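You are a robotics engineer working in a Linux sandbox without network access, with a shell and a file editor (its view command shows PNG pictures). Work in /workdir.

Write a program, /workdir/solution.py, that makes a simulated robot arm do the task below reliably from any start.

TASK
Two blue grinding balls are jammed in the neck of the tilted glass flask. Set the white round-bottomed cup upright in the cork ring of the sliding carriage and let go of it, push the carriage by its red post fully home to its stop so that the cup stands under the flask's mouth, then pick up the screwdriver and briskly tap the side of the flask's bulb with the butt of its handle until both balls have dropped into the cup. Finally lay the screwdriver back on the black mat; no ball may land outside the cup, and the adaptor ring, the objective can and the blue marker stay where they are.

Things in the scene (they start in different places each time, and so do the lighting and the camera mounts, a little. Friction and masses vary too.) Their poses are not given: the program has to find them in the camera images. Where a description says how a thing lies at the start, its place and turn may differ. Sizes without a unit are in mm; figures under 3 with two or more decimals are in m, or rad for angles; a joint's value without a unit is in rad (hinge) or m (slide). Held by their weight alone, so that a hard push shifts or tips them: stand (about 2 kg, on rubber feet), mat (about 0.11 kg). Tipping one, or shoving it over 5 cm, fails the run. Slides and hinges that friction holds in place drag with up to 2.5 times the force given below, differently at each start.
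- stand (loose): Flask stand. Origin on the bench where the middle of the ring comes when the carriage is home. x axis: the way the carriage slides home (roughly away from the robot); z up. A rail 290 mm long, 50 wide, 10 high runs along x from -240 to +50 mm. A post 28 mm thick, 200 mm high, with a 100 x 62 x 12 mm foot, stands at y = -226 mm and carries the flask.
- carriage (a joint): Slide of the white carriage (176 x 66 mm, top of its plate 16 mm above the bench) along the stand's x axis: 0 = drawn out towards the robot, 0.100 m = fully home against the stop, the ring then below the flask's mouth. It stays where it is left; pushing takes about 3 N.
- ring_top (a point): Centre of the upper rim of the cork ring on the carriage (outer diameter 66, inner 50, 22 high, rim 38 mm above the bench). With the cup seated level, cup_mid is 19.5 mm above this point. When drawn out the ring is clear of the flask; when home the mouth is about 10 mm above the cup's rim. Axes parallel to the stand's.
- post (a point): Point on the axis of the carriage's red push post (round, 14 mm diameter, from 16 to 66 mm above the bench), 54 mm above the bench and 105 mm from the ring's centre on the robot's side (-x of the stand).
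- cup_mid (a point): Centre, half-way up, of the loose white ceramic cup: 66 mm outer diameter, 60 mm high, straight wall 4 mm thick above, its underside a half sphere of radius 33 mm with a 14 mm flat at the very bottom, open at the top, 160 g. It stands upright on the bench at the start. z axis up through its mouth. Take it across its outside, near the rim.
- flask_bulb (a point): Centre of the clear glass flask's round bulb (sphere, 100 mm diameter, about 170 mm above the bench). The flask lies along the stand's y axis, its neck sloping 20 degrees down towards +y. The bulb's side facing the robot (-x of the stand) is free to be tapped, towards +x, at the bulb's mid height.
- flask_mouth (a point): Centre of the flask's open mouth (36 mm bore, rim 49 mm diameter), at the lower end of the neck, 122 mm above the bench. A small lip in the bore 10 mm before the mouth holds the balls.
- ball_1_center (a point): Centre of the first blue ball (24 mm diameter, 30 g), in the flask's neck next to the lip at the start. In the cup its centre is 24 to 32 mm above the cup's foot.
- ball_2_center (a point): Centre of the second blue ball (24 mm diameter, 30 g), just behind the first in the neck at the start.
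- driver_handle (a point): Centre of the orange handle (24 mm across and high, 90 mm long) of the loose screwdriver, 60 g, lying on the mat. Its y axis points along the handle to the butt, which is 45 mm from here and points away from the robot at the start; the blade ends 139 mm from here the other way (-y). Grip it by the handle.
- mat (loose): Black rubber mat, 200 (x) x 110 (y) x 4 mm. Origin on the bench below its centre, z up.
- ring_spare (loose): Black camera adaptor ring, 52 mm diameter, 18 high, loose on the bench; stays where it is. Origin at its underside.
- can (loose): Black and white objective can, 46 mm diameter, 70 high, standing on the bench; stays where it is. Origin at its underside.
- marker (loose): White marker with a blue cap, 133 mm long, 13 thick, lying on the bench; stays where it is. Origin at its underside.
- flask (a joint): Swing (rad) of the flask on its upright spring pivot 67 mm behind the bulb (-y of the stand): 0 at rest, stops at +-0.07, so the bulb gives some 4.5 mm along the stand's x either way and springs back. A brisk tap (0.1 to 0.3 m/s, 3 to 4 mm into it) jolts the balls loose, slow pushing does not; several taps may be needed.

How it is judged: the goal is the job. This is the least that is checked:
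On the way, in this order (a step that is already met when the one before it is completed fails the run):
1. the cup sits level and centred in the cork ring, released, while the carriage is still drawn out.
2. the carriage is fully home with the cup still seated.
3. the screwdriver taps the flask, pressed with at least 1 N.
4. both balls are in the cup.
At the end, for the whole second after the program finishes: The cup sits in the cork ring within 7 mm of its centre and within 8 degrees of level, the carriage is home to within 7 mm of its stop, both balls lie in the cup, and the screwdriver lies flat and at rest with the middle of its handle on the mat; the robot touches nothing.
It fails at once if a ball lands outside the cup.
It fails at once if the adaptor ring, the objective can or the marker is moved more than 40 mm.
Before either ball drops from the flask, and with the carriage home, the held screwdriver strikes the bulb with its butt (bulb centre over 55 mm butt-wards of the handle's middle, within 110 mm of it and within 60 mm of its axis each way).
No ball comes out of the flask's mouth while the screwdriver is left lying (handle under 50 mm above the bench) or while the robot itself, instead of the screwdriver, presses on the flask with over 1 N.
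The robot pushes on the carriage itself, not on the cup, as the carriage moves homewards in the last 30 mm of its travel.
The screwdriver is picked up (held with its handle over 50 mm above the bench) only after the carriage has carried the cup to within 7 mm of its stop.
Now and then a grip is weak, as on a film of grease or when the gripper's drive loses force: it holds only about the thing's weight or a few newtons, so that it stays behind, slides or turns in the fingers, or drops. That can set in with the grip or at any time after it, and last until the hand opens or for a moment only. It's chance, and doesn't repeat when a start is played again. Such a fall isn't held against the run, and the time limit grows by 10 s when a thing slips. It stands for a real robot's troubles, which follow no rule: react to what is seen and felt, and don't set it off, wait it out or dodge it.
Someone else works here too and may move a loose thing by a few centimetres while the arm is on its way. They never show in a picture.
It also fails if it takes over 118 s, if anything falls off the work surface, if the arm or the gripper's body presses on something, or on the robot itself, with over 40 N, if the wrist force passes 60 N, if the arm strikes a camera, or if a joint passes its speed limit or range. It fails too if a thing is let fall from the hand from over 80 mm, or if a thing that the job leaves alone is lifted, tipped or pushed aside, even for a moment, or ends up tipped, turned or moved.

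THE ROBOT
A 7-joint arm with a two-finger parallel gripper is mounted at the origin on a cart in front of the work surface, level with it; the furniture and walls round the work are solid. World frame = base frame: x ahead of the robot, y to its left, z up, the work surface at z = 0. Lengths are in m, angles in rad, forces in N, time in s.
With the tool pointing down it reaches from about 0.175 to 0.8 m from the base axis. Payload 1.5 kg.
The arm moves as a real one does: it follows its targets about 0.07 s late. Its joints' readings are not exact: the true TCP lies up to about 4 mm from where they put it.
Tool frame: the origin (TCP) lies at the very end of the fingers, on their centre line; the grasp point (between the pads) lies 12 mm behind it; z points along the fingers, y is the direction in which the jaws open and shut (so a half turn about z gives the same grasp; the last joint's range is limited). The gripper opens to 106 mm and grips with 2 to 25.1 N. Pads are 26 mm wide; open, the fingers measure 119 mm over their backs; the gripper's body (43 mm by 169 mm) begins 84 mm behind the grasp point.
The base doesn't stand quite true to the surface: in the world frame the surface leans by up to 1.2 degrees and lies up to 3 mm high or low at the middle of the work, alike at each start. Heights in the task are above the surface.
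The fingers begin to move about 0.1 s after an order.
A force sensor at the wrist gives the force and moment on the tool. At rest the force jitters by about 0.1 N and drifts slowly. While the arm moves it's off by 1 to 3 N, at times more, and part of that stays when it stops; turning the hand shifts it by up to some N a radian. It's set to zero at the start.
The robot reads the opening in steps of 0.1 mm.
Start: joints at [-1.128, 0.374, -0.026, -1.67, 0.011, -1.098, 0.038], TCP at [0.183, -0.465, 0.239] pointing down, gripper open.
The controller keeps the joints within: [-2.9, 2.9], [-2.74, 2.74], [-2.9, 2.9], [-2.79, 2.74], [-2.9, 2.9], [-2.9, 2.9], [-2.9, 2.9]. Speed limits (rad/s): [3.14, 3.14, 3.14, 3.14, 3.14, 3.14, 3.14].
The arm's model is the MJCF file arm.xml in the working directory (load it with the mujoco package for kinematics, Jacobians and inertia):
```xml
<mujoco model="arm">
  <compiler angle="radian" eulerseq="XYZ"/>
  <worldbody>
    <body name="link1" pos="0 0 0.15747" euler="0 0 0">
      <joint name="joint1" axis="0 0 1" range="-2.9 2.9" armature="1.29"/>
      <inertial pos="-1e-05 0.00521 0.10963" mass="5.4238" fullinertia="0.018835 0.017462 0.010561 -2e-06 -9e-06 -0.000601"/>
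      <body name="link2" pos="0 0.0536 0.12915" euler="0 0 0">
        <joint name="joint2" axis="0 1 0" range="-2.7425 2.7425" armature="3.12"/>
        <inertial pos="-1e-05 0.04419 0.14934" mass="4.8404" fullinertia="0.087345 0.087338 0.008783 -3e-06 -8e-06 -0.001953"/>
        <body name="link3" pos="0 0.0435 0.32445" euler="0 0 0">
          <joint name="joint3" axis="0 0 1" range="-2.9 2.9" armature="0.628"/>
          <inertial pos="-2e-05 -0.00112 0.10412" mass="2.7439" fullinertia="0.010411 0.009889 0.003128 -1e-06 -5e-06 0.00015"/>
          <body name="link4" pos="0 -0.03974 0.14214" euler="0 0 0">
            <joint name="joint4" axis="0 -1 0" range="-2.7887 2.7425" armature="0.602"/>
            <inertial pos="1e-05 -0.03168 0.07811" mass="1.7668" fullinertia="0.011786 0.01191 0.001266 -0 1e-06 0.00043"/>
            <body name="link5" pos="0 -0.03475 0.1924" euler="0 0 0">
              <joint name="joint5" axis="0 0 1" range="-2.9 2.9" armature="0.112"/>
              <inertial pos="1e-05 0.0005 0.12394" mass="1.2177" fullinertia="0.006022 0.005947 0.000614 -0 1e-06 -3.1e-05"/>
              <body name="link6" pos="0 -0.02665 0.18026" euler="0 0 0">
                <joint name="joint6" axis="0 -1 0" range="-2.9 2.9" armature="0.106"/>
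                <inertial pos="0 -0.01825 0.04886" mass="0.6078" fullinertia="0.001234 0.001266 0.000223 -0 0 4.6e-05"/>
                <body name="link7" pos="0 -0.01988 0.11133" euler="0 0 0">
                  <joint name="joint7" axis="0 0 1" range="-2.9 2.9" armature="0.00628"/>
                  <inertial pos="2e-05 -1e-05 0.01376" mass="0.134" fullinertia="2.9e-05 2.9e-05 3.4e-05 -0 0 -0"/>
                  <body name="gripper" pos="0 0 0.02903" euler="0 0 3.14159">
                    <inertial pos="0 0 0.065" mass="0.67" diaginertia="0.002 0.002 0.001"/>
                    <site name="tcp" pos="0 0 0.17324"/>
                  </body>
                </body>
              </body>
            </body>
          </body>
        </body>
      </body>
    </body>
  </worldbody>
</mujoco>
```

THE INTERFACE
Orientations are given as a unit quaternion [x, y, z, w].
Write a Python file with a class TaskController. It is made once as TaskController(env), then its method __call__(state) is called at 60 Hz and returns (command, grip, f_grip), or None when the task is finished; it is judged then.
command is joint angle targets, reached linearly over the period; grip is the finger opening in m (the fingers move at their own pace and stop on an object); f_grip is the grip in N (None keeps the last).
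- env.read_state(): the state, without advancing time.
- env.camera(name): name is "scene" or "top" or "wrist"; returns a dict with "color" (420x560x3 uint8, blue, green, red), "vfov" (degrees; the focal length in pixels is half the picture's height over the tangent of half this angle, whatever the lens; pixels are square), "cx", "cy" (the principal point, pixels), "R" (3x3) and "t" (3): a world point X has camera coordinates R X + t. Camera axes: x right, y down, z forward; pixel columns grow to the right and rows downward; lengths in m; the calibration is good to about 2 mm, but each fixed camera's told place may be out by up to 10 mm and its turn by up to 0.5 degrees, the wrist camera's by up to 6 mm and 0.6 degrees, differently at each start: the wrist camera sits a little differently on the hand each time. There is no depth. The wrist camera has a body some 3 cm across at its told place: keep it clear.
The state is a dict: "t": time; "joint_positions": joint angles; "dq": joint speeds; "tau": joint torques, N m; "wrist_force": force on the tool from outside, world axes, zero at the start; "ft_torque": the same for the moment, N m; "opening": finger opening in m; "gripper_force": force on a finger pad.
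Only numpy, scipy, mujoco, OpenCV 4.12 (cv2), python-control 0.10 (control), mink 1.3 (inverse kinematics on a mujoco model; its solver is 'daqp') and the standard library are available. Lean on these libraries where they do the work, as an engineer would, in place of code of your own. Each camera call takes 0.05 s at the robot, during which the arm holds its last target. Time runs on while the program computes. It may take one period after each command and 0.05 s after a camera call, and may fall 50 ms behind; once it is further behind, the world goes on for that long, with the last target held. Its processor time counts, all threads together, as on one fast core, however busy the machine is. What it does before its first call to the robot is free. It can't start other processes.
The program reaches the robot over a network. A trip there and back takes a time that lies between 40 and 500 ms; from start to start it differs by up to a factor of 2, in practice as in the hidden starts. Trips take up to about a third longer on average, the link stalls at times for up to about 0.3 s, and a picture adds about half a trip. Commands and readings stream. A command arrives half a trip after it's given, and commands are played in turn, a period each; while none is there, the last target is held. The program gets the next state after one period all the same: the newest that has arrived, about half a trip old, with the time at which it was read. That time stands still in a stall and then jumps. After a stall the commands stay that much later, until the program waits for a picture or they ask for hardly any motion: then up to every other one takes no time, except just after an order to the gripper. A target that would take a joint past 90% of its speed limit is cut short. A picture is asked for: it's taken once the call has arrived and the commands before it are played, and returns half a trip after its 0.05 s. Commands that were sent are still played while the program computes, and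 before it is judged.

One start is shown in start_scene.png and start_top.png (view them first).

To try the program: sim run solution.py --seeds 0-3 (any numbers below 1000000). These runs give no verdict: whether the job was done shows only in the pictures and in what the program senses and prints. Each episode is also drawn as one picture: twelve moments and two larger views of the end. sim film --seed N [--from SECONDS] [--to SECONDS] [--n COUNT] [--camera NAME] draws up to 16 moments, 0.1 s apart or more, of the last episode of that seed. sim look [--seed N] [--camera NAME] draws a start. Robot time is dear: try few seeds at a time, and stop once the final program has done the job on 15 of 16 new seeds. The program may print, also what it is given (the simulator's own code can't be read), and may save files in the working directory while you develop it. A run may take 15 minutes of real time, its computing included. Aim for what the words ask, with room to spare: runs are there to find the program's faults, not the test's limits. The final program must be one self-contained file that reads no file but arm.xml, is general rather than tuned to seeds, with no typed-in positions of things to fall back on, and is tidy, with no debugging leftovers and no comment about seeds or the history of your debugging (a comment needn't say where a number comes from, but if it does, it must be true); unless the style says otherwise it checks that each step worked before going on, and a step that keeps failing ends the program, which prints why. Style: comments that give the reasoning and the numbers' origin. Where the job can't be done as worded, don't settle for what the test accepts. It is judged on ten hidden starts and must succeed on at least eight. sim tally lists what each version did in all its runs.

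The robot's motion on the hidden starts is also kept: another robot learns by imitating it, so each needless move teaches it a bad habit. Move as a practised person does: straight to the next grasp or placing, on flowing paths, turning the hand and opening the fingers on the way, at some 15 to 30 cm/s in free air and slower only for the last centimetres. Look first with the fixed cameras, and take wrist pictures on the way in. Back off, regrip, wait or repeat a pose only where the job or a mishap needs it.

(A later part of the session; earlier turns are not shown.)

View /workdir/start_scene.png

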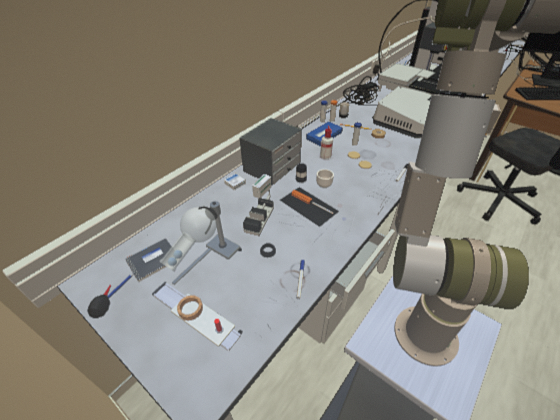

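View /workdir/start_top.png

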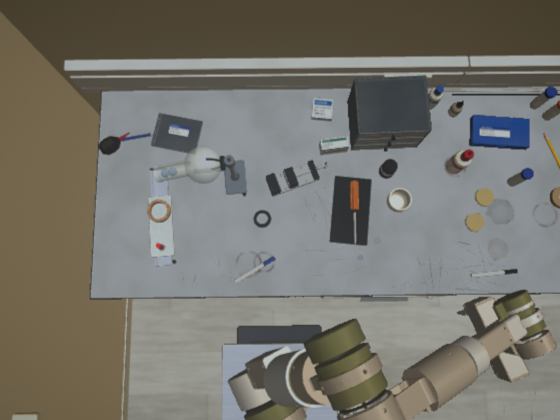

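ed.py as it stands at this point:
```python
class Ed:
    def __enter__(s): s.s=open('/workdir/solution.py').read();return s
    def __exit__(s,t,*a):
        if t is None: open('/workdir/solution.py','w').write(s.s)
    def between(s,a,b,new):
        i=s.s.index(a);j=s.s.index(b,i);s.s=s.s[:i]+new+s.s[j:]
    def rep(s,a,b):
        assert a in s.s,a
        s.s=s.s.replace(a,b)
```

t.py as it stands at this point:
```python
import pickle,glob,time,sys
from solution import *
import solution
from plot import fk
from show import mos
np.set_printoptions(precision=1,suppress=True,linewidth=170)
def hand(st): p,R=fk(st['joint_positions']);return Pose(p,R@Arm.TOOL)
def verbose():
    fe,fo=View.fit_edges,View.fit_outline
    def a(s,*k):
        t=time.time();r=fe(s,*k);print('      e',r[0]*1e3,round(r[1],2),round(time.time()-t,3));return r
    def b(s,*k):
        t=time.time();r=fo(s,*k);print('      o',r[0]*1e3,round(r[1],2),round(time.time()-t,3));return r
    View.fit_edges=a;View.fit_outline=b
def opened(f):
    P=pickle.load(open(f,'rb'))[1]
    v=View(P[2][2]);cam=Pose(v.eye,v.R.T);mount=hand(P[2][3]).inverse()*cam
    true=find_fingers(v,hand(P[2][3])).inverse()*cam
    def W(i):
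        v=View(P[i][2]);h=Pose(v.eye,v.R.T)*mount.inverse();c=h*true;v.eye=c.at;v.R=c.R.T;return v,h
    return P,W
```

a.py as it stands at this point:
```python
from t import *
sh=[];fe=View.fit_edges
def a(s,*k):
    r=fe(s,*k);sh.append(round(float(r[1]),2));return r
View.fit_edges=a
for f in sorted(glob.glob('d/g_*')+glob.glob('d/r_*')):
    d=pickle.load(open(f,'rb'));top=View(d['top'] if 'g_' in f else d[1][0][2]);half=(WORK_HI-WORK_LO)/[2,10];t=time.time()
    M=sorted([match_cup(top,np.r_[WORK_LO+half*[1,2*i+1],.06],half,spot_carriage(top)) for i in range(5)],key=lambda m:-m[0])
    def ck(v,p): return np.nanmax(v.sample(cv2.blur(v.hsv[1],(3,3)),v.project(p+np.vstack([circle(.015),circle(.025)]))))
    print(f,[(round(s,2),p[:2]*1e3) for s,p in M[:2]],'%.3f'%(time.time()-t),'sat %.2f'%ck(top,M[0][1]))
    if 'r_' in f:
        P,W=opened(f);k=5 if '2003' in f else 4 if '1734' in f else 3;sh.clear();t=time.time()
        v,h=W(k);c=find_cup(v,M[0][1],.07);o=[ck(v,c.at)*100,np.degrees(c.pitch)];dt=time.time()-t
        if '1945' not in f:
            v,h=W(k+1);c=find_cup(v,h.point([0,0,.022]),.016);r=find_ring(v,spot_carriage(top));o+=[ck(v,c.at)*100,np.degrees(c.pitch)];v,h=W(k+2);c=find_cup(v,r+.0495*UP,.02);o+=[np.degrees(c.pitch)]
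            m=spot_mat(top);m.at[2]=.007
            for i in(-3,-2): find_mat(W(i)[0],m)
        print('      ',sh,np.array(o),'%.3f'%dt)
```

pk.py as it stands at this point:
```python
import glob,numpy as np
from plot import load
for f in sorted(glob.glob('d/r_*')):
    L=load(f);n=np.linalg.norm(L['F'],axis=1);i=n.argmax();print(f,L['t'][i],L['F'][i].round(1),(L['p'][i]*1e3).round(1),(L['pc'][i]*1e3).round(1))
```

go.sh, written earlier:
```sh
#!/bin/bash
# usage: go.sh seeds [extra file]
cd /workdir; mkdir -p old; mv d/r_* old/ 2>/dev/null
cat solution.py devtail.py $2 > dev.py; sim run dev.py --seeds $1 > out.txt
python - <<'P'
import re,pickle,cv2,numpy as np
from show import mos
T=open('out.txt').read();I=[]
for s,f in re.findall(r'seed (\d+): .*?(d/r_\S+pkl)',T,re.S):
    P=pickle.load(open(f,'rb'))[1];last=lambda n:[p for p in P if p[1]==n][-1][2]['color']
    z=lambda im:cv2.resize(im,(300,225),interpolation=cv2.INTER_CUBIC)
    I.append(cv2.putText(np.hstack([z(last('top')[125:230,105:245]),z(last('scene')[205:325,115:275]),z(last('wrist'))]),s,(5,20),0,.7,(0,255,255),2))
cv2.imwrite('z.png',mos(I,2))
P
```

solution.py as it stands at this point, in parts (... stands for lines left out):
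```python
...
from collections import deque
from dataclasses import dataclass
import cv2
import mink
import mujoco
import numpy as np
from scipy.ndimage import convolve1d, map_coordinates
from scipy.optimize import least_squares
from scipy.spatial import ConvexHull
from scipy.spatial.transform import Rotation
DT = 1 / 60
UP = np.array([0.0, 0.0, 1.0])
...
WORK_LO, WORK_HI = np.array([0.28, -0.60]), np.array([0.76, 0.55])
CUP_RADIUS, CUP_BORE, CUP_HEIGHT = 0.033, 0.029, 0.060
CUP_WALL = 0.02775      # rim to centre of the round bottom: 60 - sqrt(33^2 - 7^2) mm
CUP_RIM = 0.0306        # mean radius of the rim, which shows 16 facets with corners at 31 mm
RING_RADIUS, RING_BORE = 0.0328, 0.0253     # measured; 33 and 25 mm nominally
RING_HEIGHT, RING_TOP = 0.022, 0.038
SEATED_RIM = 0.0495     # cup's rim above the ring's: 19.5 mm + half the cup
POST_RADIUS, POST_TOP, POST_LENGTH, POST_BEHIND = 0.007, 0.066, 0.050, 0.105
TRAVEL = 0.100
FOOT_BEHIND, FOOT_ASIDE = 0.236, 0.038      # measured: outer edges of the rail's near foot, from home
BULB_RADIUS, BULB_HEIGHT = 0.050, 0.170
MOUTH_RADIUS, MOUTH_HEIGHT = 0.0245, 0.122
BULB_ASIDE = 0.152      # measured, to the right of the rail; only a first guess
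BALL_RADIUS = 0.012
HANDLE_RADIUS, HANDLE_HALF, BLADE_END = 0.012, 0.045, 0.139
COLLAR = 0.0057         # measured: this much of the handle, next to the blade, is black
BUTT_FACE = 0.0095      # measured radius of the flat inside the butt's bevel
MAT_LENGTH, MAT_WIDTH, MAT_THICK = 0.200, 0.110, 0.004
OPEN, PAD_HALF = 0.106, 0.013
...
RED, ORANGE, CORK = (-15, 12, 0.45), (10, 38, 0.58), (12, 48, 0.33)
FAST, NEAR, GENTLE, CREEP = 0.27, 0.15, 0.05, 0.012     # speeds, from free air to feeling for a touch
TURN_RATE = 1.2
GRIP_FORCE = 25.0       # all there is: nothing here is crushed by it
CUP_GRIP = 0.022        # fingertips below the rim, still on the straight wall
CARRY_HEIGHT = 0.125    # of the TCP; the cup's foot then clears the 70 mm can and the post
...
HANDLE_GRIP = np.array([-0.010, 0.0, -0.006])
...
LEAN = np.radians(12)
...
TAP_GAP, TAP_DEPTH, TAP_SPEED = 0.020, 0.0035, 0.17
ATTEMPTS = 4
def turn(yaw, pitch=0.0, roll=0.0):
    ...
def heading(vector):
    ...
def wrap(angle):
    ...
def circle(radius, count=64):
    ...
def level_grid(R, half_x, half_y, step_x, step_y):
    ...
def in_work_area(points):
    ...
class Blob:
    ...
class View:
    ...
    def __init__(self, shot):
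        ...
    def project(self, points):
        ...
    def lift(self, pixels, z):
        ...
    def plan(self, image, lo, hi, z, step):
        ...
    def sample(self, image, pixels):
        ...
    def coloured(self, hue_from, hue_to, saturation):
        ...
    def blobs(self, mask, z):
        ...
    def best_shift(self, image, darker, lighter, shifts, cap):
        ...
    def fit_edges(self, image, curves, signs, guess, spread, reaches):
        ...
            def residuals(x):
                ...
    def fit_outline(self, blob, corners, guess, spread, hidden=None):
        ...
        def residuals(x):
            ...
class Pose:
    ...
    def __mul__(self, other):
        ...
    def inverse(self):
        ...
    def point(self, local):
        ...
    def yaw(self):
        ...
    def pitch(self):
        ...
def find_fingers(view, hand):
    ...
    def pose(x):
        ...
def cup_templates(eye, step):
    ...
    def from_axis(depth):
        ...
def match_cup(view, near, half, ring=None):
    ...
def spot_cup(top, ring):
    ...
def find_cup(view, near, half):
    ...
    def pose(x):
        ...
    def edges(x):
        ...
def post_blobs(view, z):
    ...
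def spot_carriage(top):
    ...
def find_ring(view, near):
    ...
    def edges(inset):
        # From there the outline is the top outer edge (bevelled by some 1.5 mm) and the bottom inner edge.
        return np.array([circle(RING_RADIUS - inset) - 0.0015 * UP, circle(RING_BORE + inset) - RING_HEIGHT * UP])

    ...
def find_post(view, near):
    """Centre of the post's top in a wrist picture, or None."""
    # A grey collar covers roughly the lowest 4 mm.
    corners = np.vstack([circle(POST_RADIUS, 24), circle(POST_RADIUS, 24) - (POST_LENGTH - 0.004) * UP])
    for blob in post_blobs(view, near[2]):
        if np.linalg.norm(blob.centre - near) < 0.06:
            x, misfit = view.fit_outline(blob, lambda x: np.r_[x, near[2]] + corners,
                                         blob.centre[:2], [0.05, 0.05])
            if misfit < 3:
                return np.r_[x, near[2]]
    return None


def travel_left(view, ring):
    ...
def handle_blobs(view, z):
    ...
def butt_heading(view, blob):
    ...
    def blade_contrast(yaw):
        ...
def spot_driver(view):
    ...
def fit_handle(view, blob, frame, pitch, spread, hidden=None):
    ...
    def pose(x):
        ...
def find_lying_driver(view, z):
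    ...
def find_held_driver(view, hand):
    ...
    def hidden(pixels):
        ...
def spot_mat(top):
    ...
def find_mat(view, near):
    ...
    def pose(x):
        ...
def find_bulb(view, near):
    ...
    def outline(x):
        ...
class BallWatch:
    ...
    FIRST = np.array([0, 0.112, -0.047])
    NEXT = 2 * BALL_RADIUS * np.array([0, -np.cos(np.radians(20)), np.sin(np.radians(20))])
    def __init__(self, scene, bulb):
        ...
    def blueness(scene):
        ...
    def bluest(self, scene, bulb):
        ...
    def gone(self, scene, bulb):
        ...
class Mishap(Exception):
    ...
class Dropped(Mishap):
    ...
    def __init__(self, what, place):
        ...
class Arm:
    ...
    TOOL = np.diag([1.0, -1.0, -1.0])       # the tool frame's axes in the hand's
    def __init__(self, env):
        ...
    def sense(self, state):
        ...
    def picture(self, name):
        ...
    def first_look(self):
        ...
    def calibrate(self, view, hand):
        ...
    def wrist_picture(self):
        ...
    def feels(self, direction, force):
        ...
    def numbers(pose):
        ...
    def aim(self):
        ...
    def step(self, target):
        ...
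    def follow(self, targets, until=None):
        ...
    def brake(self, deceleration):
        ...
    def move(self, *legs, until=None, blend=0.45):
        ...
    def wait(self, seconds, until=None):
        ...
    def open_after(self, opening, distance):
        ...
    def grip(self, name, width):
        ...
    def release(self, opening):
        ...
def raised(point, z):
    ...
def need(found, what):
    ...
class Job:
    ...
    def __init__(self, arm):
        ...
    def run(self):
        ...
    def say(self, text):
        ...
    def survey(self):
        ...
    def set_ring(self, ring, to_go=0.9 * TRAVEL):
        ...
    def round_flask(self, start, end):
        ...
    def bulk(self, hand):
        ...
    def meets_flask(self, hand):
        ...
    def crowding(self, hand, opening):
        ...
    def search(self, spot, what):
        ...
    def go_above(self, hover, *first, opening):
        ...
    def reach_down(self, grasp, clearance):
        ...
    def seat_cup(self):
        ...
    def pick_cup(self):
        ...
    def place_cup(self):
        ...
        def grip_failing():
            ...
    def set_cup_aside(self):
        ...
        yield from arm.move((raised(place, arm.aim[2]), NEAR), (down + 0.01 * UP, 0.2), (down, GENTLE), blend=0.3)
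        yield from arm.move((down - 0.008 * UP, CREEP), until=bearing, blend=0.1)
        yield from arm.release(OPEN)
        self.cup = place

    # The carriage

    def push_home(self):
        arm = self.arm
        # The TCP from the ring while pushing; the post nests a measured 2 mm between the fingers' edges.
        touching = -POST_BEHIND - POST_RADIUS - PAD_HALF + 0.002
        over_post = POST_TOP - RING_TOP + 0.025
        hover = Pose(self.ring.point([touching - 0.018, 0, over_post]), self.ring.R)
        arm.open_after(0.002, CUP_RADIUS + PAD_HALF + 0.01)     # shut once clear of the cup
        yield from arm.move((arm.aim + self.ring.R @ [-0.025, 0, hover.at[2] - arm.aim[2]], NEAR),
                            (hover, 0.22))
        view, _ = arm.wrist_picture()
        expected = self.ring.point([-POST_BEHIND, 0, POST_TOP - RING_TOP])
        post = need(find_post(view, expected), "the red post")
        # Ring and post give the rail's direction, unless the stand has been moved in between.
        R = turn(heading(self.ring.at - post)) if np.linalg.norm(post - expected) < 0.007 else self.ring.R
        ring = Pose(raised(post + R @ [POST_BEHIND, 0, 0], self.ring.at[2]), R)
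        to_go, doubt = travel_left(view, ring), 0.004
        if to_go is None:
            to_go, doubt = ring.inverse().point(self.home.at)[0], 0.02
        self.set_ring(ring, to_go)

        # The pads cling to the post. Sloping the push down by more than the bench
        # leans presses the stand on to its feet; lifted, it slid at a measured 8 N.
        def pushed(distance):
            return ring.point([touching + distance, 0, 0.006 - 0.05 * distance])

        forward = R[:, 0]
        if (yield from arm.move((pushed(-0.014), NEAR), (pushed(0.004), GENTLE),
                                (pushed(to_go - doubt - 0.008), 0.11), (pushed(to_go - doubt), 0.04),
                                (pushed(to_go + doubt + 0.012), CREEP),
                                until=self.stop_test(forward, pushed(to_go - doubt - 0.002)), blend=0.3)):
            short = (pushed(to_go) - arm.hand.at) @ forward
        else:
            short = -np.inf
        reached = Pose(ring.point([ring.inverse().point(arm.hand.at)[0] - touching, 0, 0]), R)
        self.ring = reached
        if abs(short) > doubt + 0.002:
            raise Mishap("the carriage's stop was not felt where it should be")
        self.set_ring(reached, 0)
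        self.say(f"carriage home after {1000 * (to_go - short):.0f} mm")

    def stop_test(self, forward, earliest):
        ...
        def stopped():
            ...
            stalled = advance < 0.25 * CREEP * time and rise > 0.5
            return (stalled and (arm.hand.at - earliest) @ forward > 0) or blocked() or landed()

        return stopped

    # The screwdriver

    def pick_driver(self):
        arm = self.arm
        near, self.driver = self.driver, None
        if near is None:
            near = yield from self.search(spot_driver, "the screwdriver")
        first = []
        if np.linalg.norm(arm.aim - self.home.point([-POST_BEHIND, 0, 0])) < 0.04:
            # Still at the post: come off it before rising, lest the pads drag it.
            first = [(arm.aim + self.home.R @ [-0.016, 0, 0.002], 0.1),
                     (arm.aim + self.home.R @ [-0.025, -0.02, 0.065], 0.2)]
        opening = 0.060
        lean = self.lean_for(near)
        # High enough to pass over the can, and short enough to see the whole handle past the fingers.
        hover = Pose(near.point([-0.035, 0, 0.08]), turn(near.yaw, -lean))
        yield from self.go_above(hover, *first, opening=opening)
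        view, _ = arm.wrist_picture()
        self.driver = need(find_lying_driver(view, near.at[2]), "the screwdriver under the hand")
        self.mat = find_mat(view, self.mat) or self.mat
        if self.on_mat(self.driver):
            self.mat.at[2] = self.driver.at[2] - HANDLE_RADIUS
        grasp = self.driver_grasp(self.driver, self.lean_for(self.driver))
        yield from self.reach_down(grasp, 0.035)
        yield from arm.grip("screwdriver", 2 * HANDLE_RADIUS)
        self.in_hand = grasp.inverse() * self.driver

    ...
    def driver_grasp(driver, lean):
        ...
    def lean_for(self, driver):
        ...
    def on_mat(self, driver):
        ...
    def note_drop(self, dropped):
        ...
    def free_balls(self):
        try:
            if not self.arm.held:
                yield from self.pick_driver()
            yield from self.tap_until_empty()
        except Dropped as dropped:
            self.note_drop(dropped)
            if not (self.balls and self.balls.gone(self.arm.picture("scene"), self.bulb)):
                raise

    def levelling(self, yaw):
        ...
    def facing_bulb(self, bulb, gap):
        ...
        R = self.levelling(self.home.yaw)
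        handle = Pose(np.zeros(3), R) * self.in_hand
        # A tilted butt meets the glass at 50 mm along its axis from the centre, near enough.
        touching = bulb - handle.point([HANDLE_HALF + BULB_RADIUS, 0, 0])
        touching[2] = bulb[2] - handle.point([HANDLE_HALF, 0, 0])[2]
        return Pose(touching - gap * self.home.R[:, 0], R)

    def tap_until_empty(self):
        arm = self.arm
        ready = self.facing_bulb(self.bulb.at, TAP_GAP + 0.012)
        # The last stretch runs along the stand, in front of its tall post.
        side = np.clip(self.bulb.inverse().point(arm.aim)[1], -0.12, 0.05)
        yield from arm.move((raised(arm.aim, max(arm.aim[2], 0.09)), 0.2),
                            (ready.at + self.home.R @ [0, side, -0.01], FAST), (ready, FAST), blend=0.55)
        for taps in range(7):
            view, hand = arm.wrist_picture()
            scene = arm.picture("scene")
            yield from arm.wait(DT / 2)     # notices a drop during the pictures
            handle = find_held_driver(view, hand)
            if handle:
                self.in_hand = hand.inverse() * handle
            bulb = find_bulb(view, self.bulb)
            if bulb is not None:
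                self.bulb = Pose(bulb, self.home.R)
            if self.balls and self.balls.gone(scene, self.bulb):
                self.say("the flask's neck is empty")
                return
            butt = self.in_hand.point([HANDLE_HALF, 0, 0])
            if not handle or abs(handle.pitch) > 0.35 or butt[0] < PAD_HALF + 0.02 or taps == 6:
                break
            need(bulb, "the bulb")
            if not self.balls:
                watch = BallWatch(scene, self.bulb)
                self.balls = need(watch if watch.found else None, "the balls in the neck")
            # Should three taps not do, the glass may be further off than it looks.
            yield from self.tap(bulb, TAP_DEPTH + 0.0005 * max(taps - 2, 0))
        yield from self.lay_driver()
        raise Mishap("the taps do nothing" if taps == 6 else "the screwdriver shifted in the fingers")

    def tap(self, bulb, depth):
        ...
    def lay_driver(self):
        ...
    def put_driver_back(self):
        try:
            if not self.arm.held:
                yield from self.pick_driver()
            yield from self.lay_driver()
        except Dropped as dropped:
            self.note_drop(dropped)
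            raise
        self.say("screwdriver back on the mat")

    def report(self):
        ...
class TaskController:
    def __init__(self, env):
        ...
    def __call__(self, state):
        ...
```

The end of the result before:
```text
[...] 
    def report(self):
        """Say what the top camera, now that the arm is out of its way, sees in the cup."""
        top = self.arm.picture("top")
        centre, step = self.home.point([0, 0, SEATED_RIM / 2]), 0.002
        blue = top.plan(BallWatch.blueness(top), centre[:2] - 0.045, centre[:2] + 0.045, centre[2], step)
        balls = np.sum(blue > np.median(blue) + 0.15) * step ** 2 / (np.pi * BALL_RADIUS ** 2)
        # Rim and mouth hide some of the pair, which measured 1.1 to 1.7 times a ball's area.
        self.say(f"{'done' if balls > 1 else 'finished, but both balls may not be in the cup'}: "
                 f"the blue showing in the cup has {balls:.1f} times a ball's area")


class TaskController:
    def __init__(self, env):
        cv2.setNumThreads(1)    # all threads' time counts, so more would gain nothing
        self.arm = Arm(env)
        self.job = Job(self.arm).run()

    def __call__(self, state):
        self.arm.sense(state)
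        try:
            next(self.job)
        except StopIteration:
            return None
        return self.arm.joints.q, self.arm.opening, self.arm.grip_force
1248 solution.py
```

```bash
cd /workdir; python - <<'E'
from ed import Ed
with Ed() as e:
    e.rep("    def pick_driver(self):\n",'''    def look_at_driver(self):
        """Go above the lying screwdriver, ready to grasp, and measure it and the mat."""
''')
    e.rep("        opening = 0.060\n","");e.rep("*first, opening=opening)\n        view","*first, opening=0.060)\n        view")
    e.rep("        grasp = self.driver_grasp(self.driver, self.lean_for(self.driver))","\n    def pick_driver(self):\n        grasp = self.driver_grasp(self.driver, self.lean_for(self.driver))")
    e.rep('yield from arm.grip("screwdriver"','yield from self.arm.grip("screwdriver"')
    e.rep('''                yield from self.pick_driver()
            yield from self.tap_until''','''                yield from self.look_at_driver()
                yield from self.pick_driver()
            yield from self.tap_until''')
    e.rep('''                yield from self.pick_driver()
            yield from self.lay_driver()
''','''                yield from self.look_at_driver()
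                if not self.on_mat(self.driver):
                    yield from self.pick_driver()
            if self.arm.held:
                yield from self.lay_driver()
''')
    e.rep("abs(short) > doubt + 0.002","abs(short) > doubt")
    e.rep("(bevelled by some 1.5 mm)","(less 1.5 mm for its bevel)")
    e.rep("# A grey collar covers roughly the lowest 4 mm.","# 4 mm are allowed for the grey collar round its base.")
    e.rep("            if not handle or abs(handle.pitch)","            # Tap only with the butt well beyond the pads, so that no finger can touch the glass.\n            if not handle or abs(handle.pitch)")
    e.rep("    def push_home(self):\n",'    def push_home(self):\n        """Push the post with the shut fingers\' edge, briskly at first, and feel for the stop."""\n')
    e.rep("    def tap_until_empty(self):\n",'    def tap_until_empty(self):\n        """Look and tap in turn. A screwdriver that has shifted is laid down to be gripped afresh."""\n')
E
grep -oE '^ *def \w+' solution.py | sort | uniq -d
cat > a.py <<'E'
from t import *
mm=cv2.minMaxLoc;S=[]
for f in glob.glob('d/g_*')+glob.glob('d/r_*')+glob.glob('old/r_*'):
    d=pickle.load(open(f,'rb'));top,s=[View(x) for x in ((d['top'],d['scene']) if 'g_' in f else (d[1][0][2],d[1][1][2]))]
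    c=spot_carriage(top);assert spot_mat(top) and abs(spot_driver(top).yaw)<.5 and spot_cup(top,c)[1]<-.3
    cv2.minMaxLoc=lambda a:(S.append(mm(a)[1]),mm(a))[1];BallWatch(s,Pose(c.point([.09,-.152,.132]),c.R));cv2.minMaxLoc=mm
print(np.sort(S)*100)
E
python a.py
cat > x.py <<'E'
_pd=Job.pick_driver
def pd(s):
    if not hasattr(s,'did'):
        s.did=1;nominal=s.driver_grasp(s.driver,LEAN)
        yield from s.reach_down(Pose(nominal.at+.001*UP,turn(s.driver.yaw,.35)),.035)
        yield from s.arm.grip('screwdriver',.024);s.in_hand=nominal.inverse()*s.driver
    else: yield from _pd(s)
Job.pick_driver=pd
E
./go.sh 1 x.py; sed -n '1,2p;/carriage home/,$p' out.txt; python pk.py
```

```text
    def __init__
    def edges
    def pose
seed 1: ran (43.08 s, 0.13 s of it while the program computed)
  peaks (forces smoothed over 0.04 s; joint_speed as a share of its limit): {'wrist_N': 14.85, 'joint_speed': 0.51}
    [ 15.1 s] carriage home after 84 mm
          find_lying_driver [ 508.7 -252.4   17.5] [-7.4  0.   0. ]
          find_mat [ 465.9 -257.8    4. ] [-6.6  0.   0. ]
          find_held_driver [538.8 147.  157.1] [ 16.  -28.8  -0.1] rel [ 9.8  0.5 -1.6]
          find_bulb [666.2 182.4 161. ] rel [ 4.6 -0.1  0. ]
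          find_mat [ 465.6 -258.1    5.5] [-6.7  0.   0. ]
          find_held_driver [ 487.5 -260.4  158.2] [ -7.  -30.9   0.1] rel [11.   0.1  2.2]
          find_lying_driver [ 514.  -263.5   17.1] [-6.2 -0.   0. ]
          find_mat [ 465.8 -257.7    5.5] [-6.8  0.   0. ]
    [ 29.1 s] free_balls: the screwdriver shifted in the fingers
          find_lying_driver [ 513.9 -263.5   17. ] [-6.2 -0.   0. ]
          find_mat [ 465.6 -257.9    5.5] [-6.7  0.   0. ]
          find_held_driver [543.1 148.5 159.2] [15.9  0.3 -0. ] rel [10.5  0.2  1.3]
          find_bulb [666.2 182.3 161. ] rel [-0.1 -0.1  0. ]
          blue 0.144 [-1  0]
    [ 35.5 s] tapped
          find_held_driver [555.5 150.9 161.1] [15.7  0.9 -0. ] rel [10.4  0.2  1. ]
          find_bulb [666.2 182.3 161. ] rel [ 0.1 -0.   0. ]
          blue 0.005 [-1  0]
    [ 36.2 s] the flask's neck is empty
          find_mat [ 465.7 -258.1    5. ] [-6.6  0.   0. ]
          find_held_driver [ 487.3 -260.7   91.9] [-7.1 -1.2  0.1] rel [11.3  0.1  2.7]
          find_lying_driver [ 507.2 -263.4   17. ] [-6.6 -0.  -0. ]
          find_mat [ 465.9 -257.9    5. ] [-6.7  0.   0. ]
    [ 41.3 s] screwdriver back on the mat
    [ 41.6 s] done: the blue showing in the cup has 1.3 times a ball's area
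    d/r_2440_638.pkl
seed 1 drawn, picture: /workdir/pics/film_34_1.png
1 run
d/r_2440_638.pkl 15.5 [-10.6  -1.8   9.9] [502.3 294.5  30.3] [493.6 289.1  41.1]
Traceback (most recent call last):
  File "/workdir/a.py", line 5, in <module>
    c=spot_carriage(top);assert spot_mat(top) and abs(spot_driver(top).yaw)<.5 and spot_cup(top,c)[1]<-.3
                                ^^^^^^^^^^^^^^^^^^^^^^^^^^^^^^^^^^^^^^^^^^^^^^^^^^^^^^^^^^^^^^^^^^^^^^^^^
AssertionError
```

```bash
cd /workdir; cat > a.py <<'E'
from t import *
mm=cv2.minMaxLoc;S=[];I=[]
for f in glob.glob('d/g_*')+glob.glob('d/r_*')+glob.glob('old/r_*'):
    d=pickle.load(open(f,'rb'));top,s=[View(x) for x in ((d['top'],d['scene']) if 'g_' in f else (d[1][0][2],d[1][1][2]))]
    c=spot_carriage(top);m=spot_mat(top);dr=spot_driver(top);cu=spot_cup(top,c)
    if not(m and abs(dr.yaw)<.5 and cu[1]<-.3): print(f,m,dr.yaw,cu);I.append(np.clip(top.bgr*150,0,255).astype(np.uint8))
    cv2.minMaxLoc=lambda a:(S.append(mm(a)[1]),mm(a))[1];BallWatch(s,Pose(c.point([.09,-.152,.132]),c.R));cv2.minMaxLoc=mm
    med=lambda P:np.array([np.median(top.sample(ch,top.project(P))) for ch in top.hsv])*[1,100,100]
    if m: print(med(c.at-.005*UP+circle(.029)),med(dr.at+circle(.005)),round(100*np.median(top.sample(top.bgr[...,0],top.project(m.at+circle(.04))))),[(round(b.width*1e3),round(b.length*1e3)) for b in post_blobs(top,.05) if b.centre[1]>0 and b.centre[0]<.5])
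print(np.sort(S)*100)
if I: cv2.imwrite('z.png',mos(I,2))
E
python a.py
```

```text
[26.8 51.3 83.7] [ 25.3  85.  106.4] 19 [(10, 18)]
[30.2 55.7 90.5] [ 25.1  86.1 114.1] 16 [(10, 19)]
[31.  45.1 85.8] [ 21.8  72.4 113.4] 31 [(10, 16)]
[29.6 52.5 97.9] [ 24.9  85.1 115.7] 18 [(12, 15)]
[28.5 54.8 96.1] [ 24.2  86.9 114. ] 17 [(10, 19)]
[28.6 50.1 82. ] [ 25.3  85.2 108.1] 18 [(8, 17)]
[29.9 52.7 96.7] [ 24.9  84.7 116. ] 15 [(10, 19)]
[29.3 52.2 84.1] [ 24.9  85.9 116. ] 16 [(11, 21)]
[28.9 48.2 90.4] [ 24.8  86.  114.8] 15 [(11, 19)]
[32.5 51.6 90.8] [ 25.3  86.9 114.3] 17 [(11, 17)]
[28.6 54.7 96.1] [ 24.5  87.3 114. ] 17 [(10, 19)]
[27.  51.3 82.2] [ 25.5  85.4 106.3] 19 [(10, 18)]
[26.1 53.2 96. ] [ 25.   85.5 115.6] 15 [(11, 17)]
[30.7 52.3 97.9] [ 24.8  86.1 112.4] 17 [(11, 17)]
[28.5 47.6 94.6] [ 22.9  76.2 112.2] 27 [(11, 17)]
[29.8 53.6 80.6] [ 25.1  86.8 113.1] 17 [(9, 19)]
[27.  51.4 95. ] [ 24.4  81.3 110.9] 26 [(8, 17)]
[27.9 50.8 87.1] [ 24.8  85.  115.1] 17 [(9, 20)]
[27.6 45.8 99.5] [ 22.4  75.4 114. ] 29 [(10, 14)]
[26.3 43.6 90.2] [ 21.9  72.7 113.3] 29 [(10, 16)]
[32.5 51.2 83.1] [ 25.6  86.1 112.6] 18 [(11, 20)]
[26.  45.4 90.1] [ 21.9  73.1 113.8] 30 [(10, 16)]
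[27.7 44.1 95.8] [ 23.5  79.4 115.6] 24 [(9, 20)]
[31.8 45.2 97.6] [ 23.2  80.3 111.9] 26 [(9, 15)]
[28.6 54.7 96.1] [ 24.5  87.3 114. ] 17 [(10, 19)]
[30.2 55.7 90.1] [ 24.9  86.1 114. ] 16 [(10, 19)]
old/r_2234_156.pkl Pose(at=array([ 0.5, -0.2,  0. ]), R=array([[ 1.,  0.,  0.],
       [-0.,  1., -0.],
       [-0.,  0.,  1.]])) -0.00898890383541584 [ 0.5 -0.3  0.1]
[30.4 50.6 88.2] [ 24.9  84.3 114.4] 31 [(12, 16)]
[29.8 52.6 88.1] [ 25.   85.9 115.3] 16 [(10, 19)]
[33.3 52.3 86.4] [ 26.3  84.8 112.6] 17 [(10, 20)]
[29.3 52.3 83.9] [ 24.9  86.3 115.8] 16 [(11, 21)]
[29.6 45.7 93.5] [ 22.6  75.1 114.2] 29 [(10, 18)]
[30.5 50.6 95.8] [ 24.9  86.4 112.3] 18 [(10, 19)]
[79.8 80.4 82.7 83.7 84.2 84.6 84.7 86.1 87.  87.8 88.  88.5 89.5 89.6 89.7 89.7 90.5 92.4 92.5 93.5 93.8 94.1 94.4 94.6 94.8 95.3 95.3 96.4 96.6 96.7 96.9 97.2]
```

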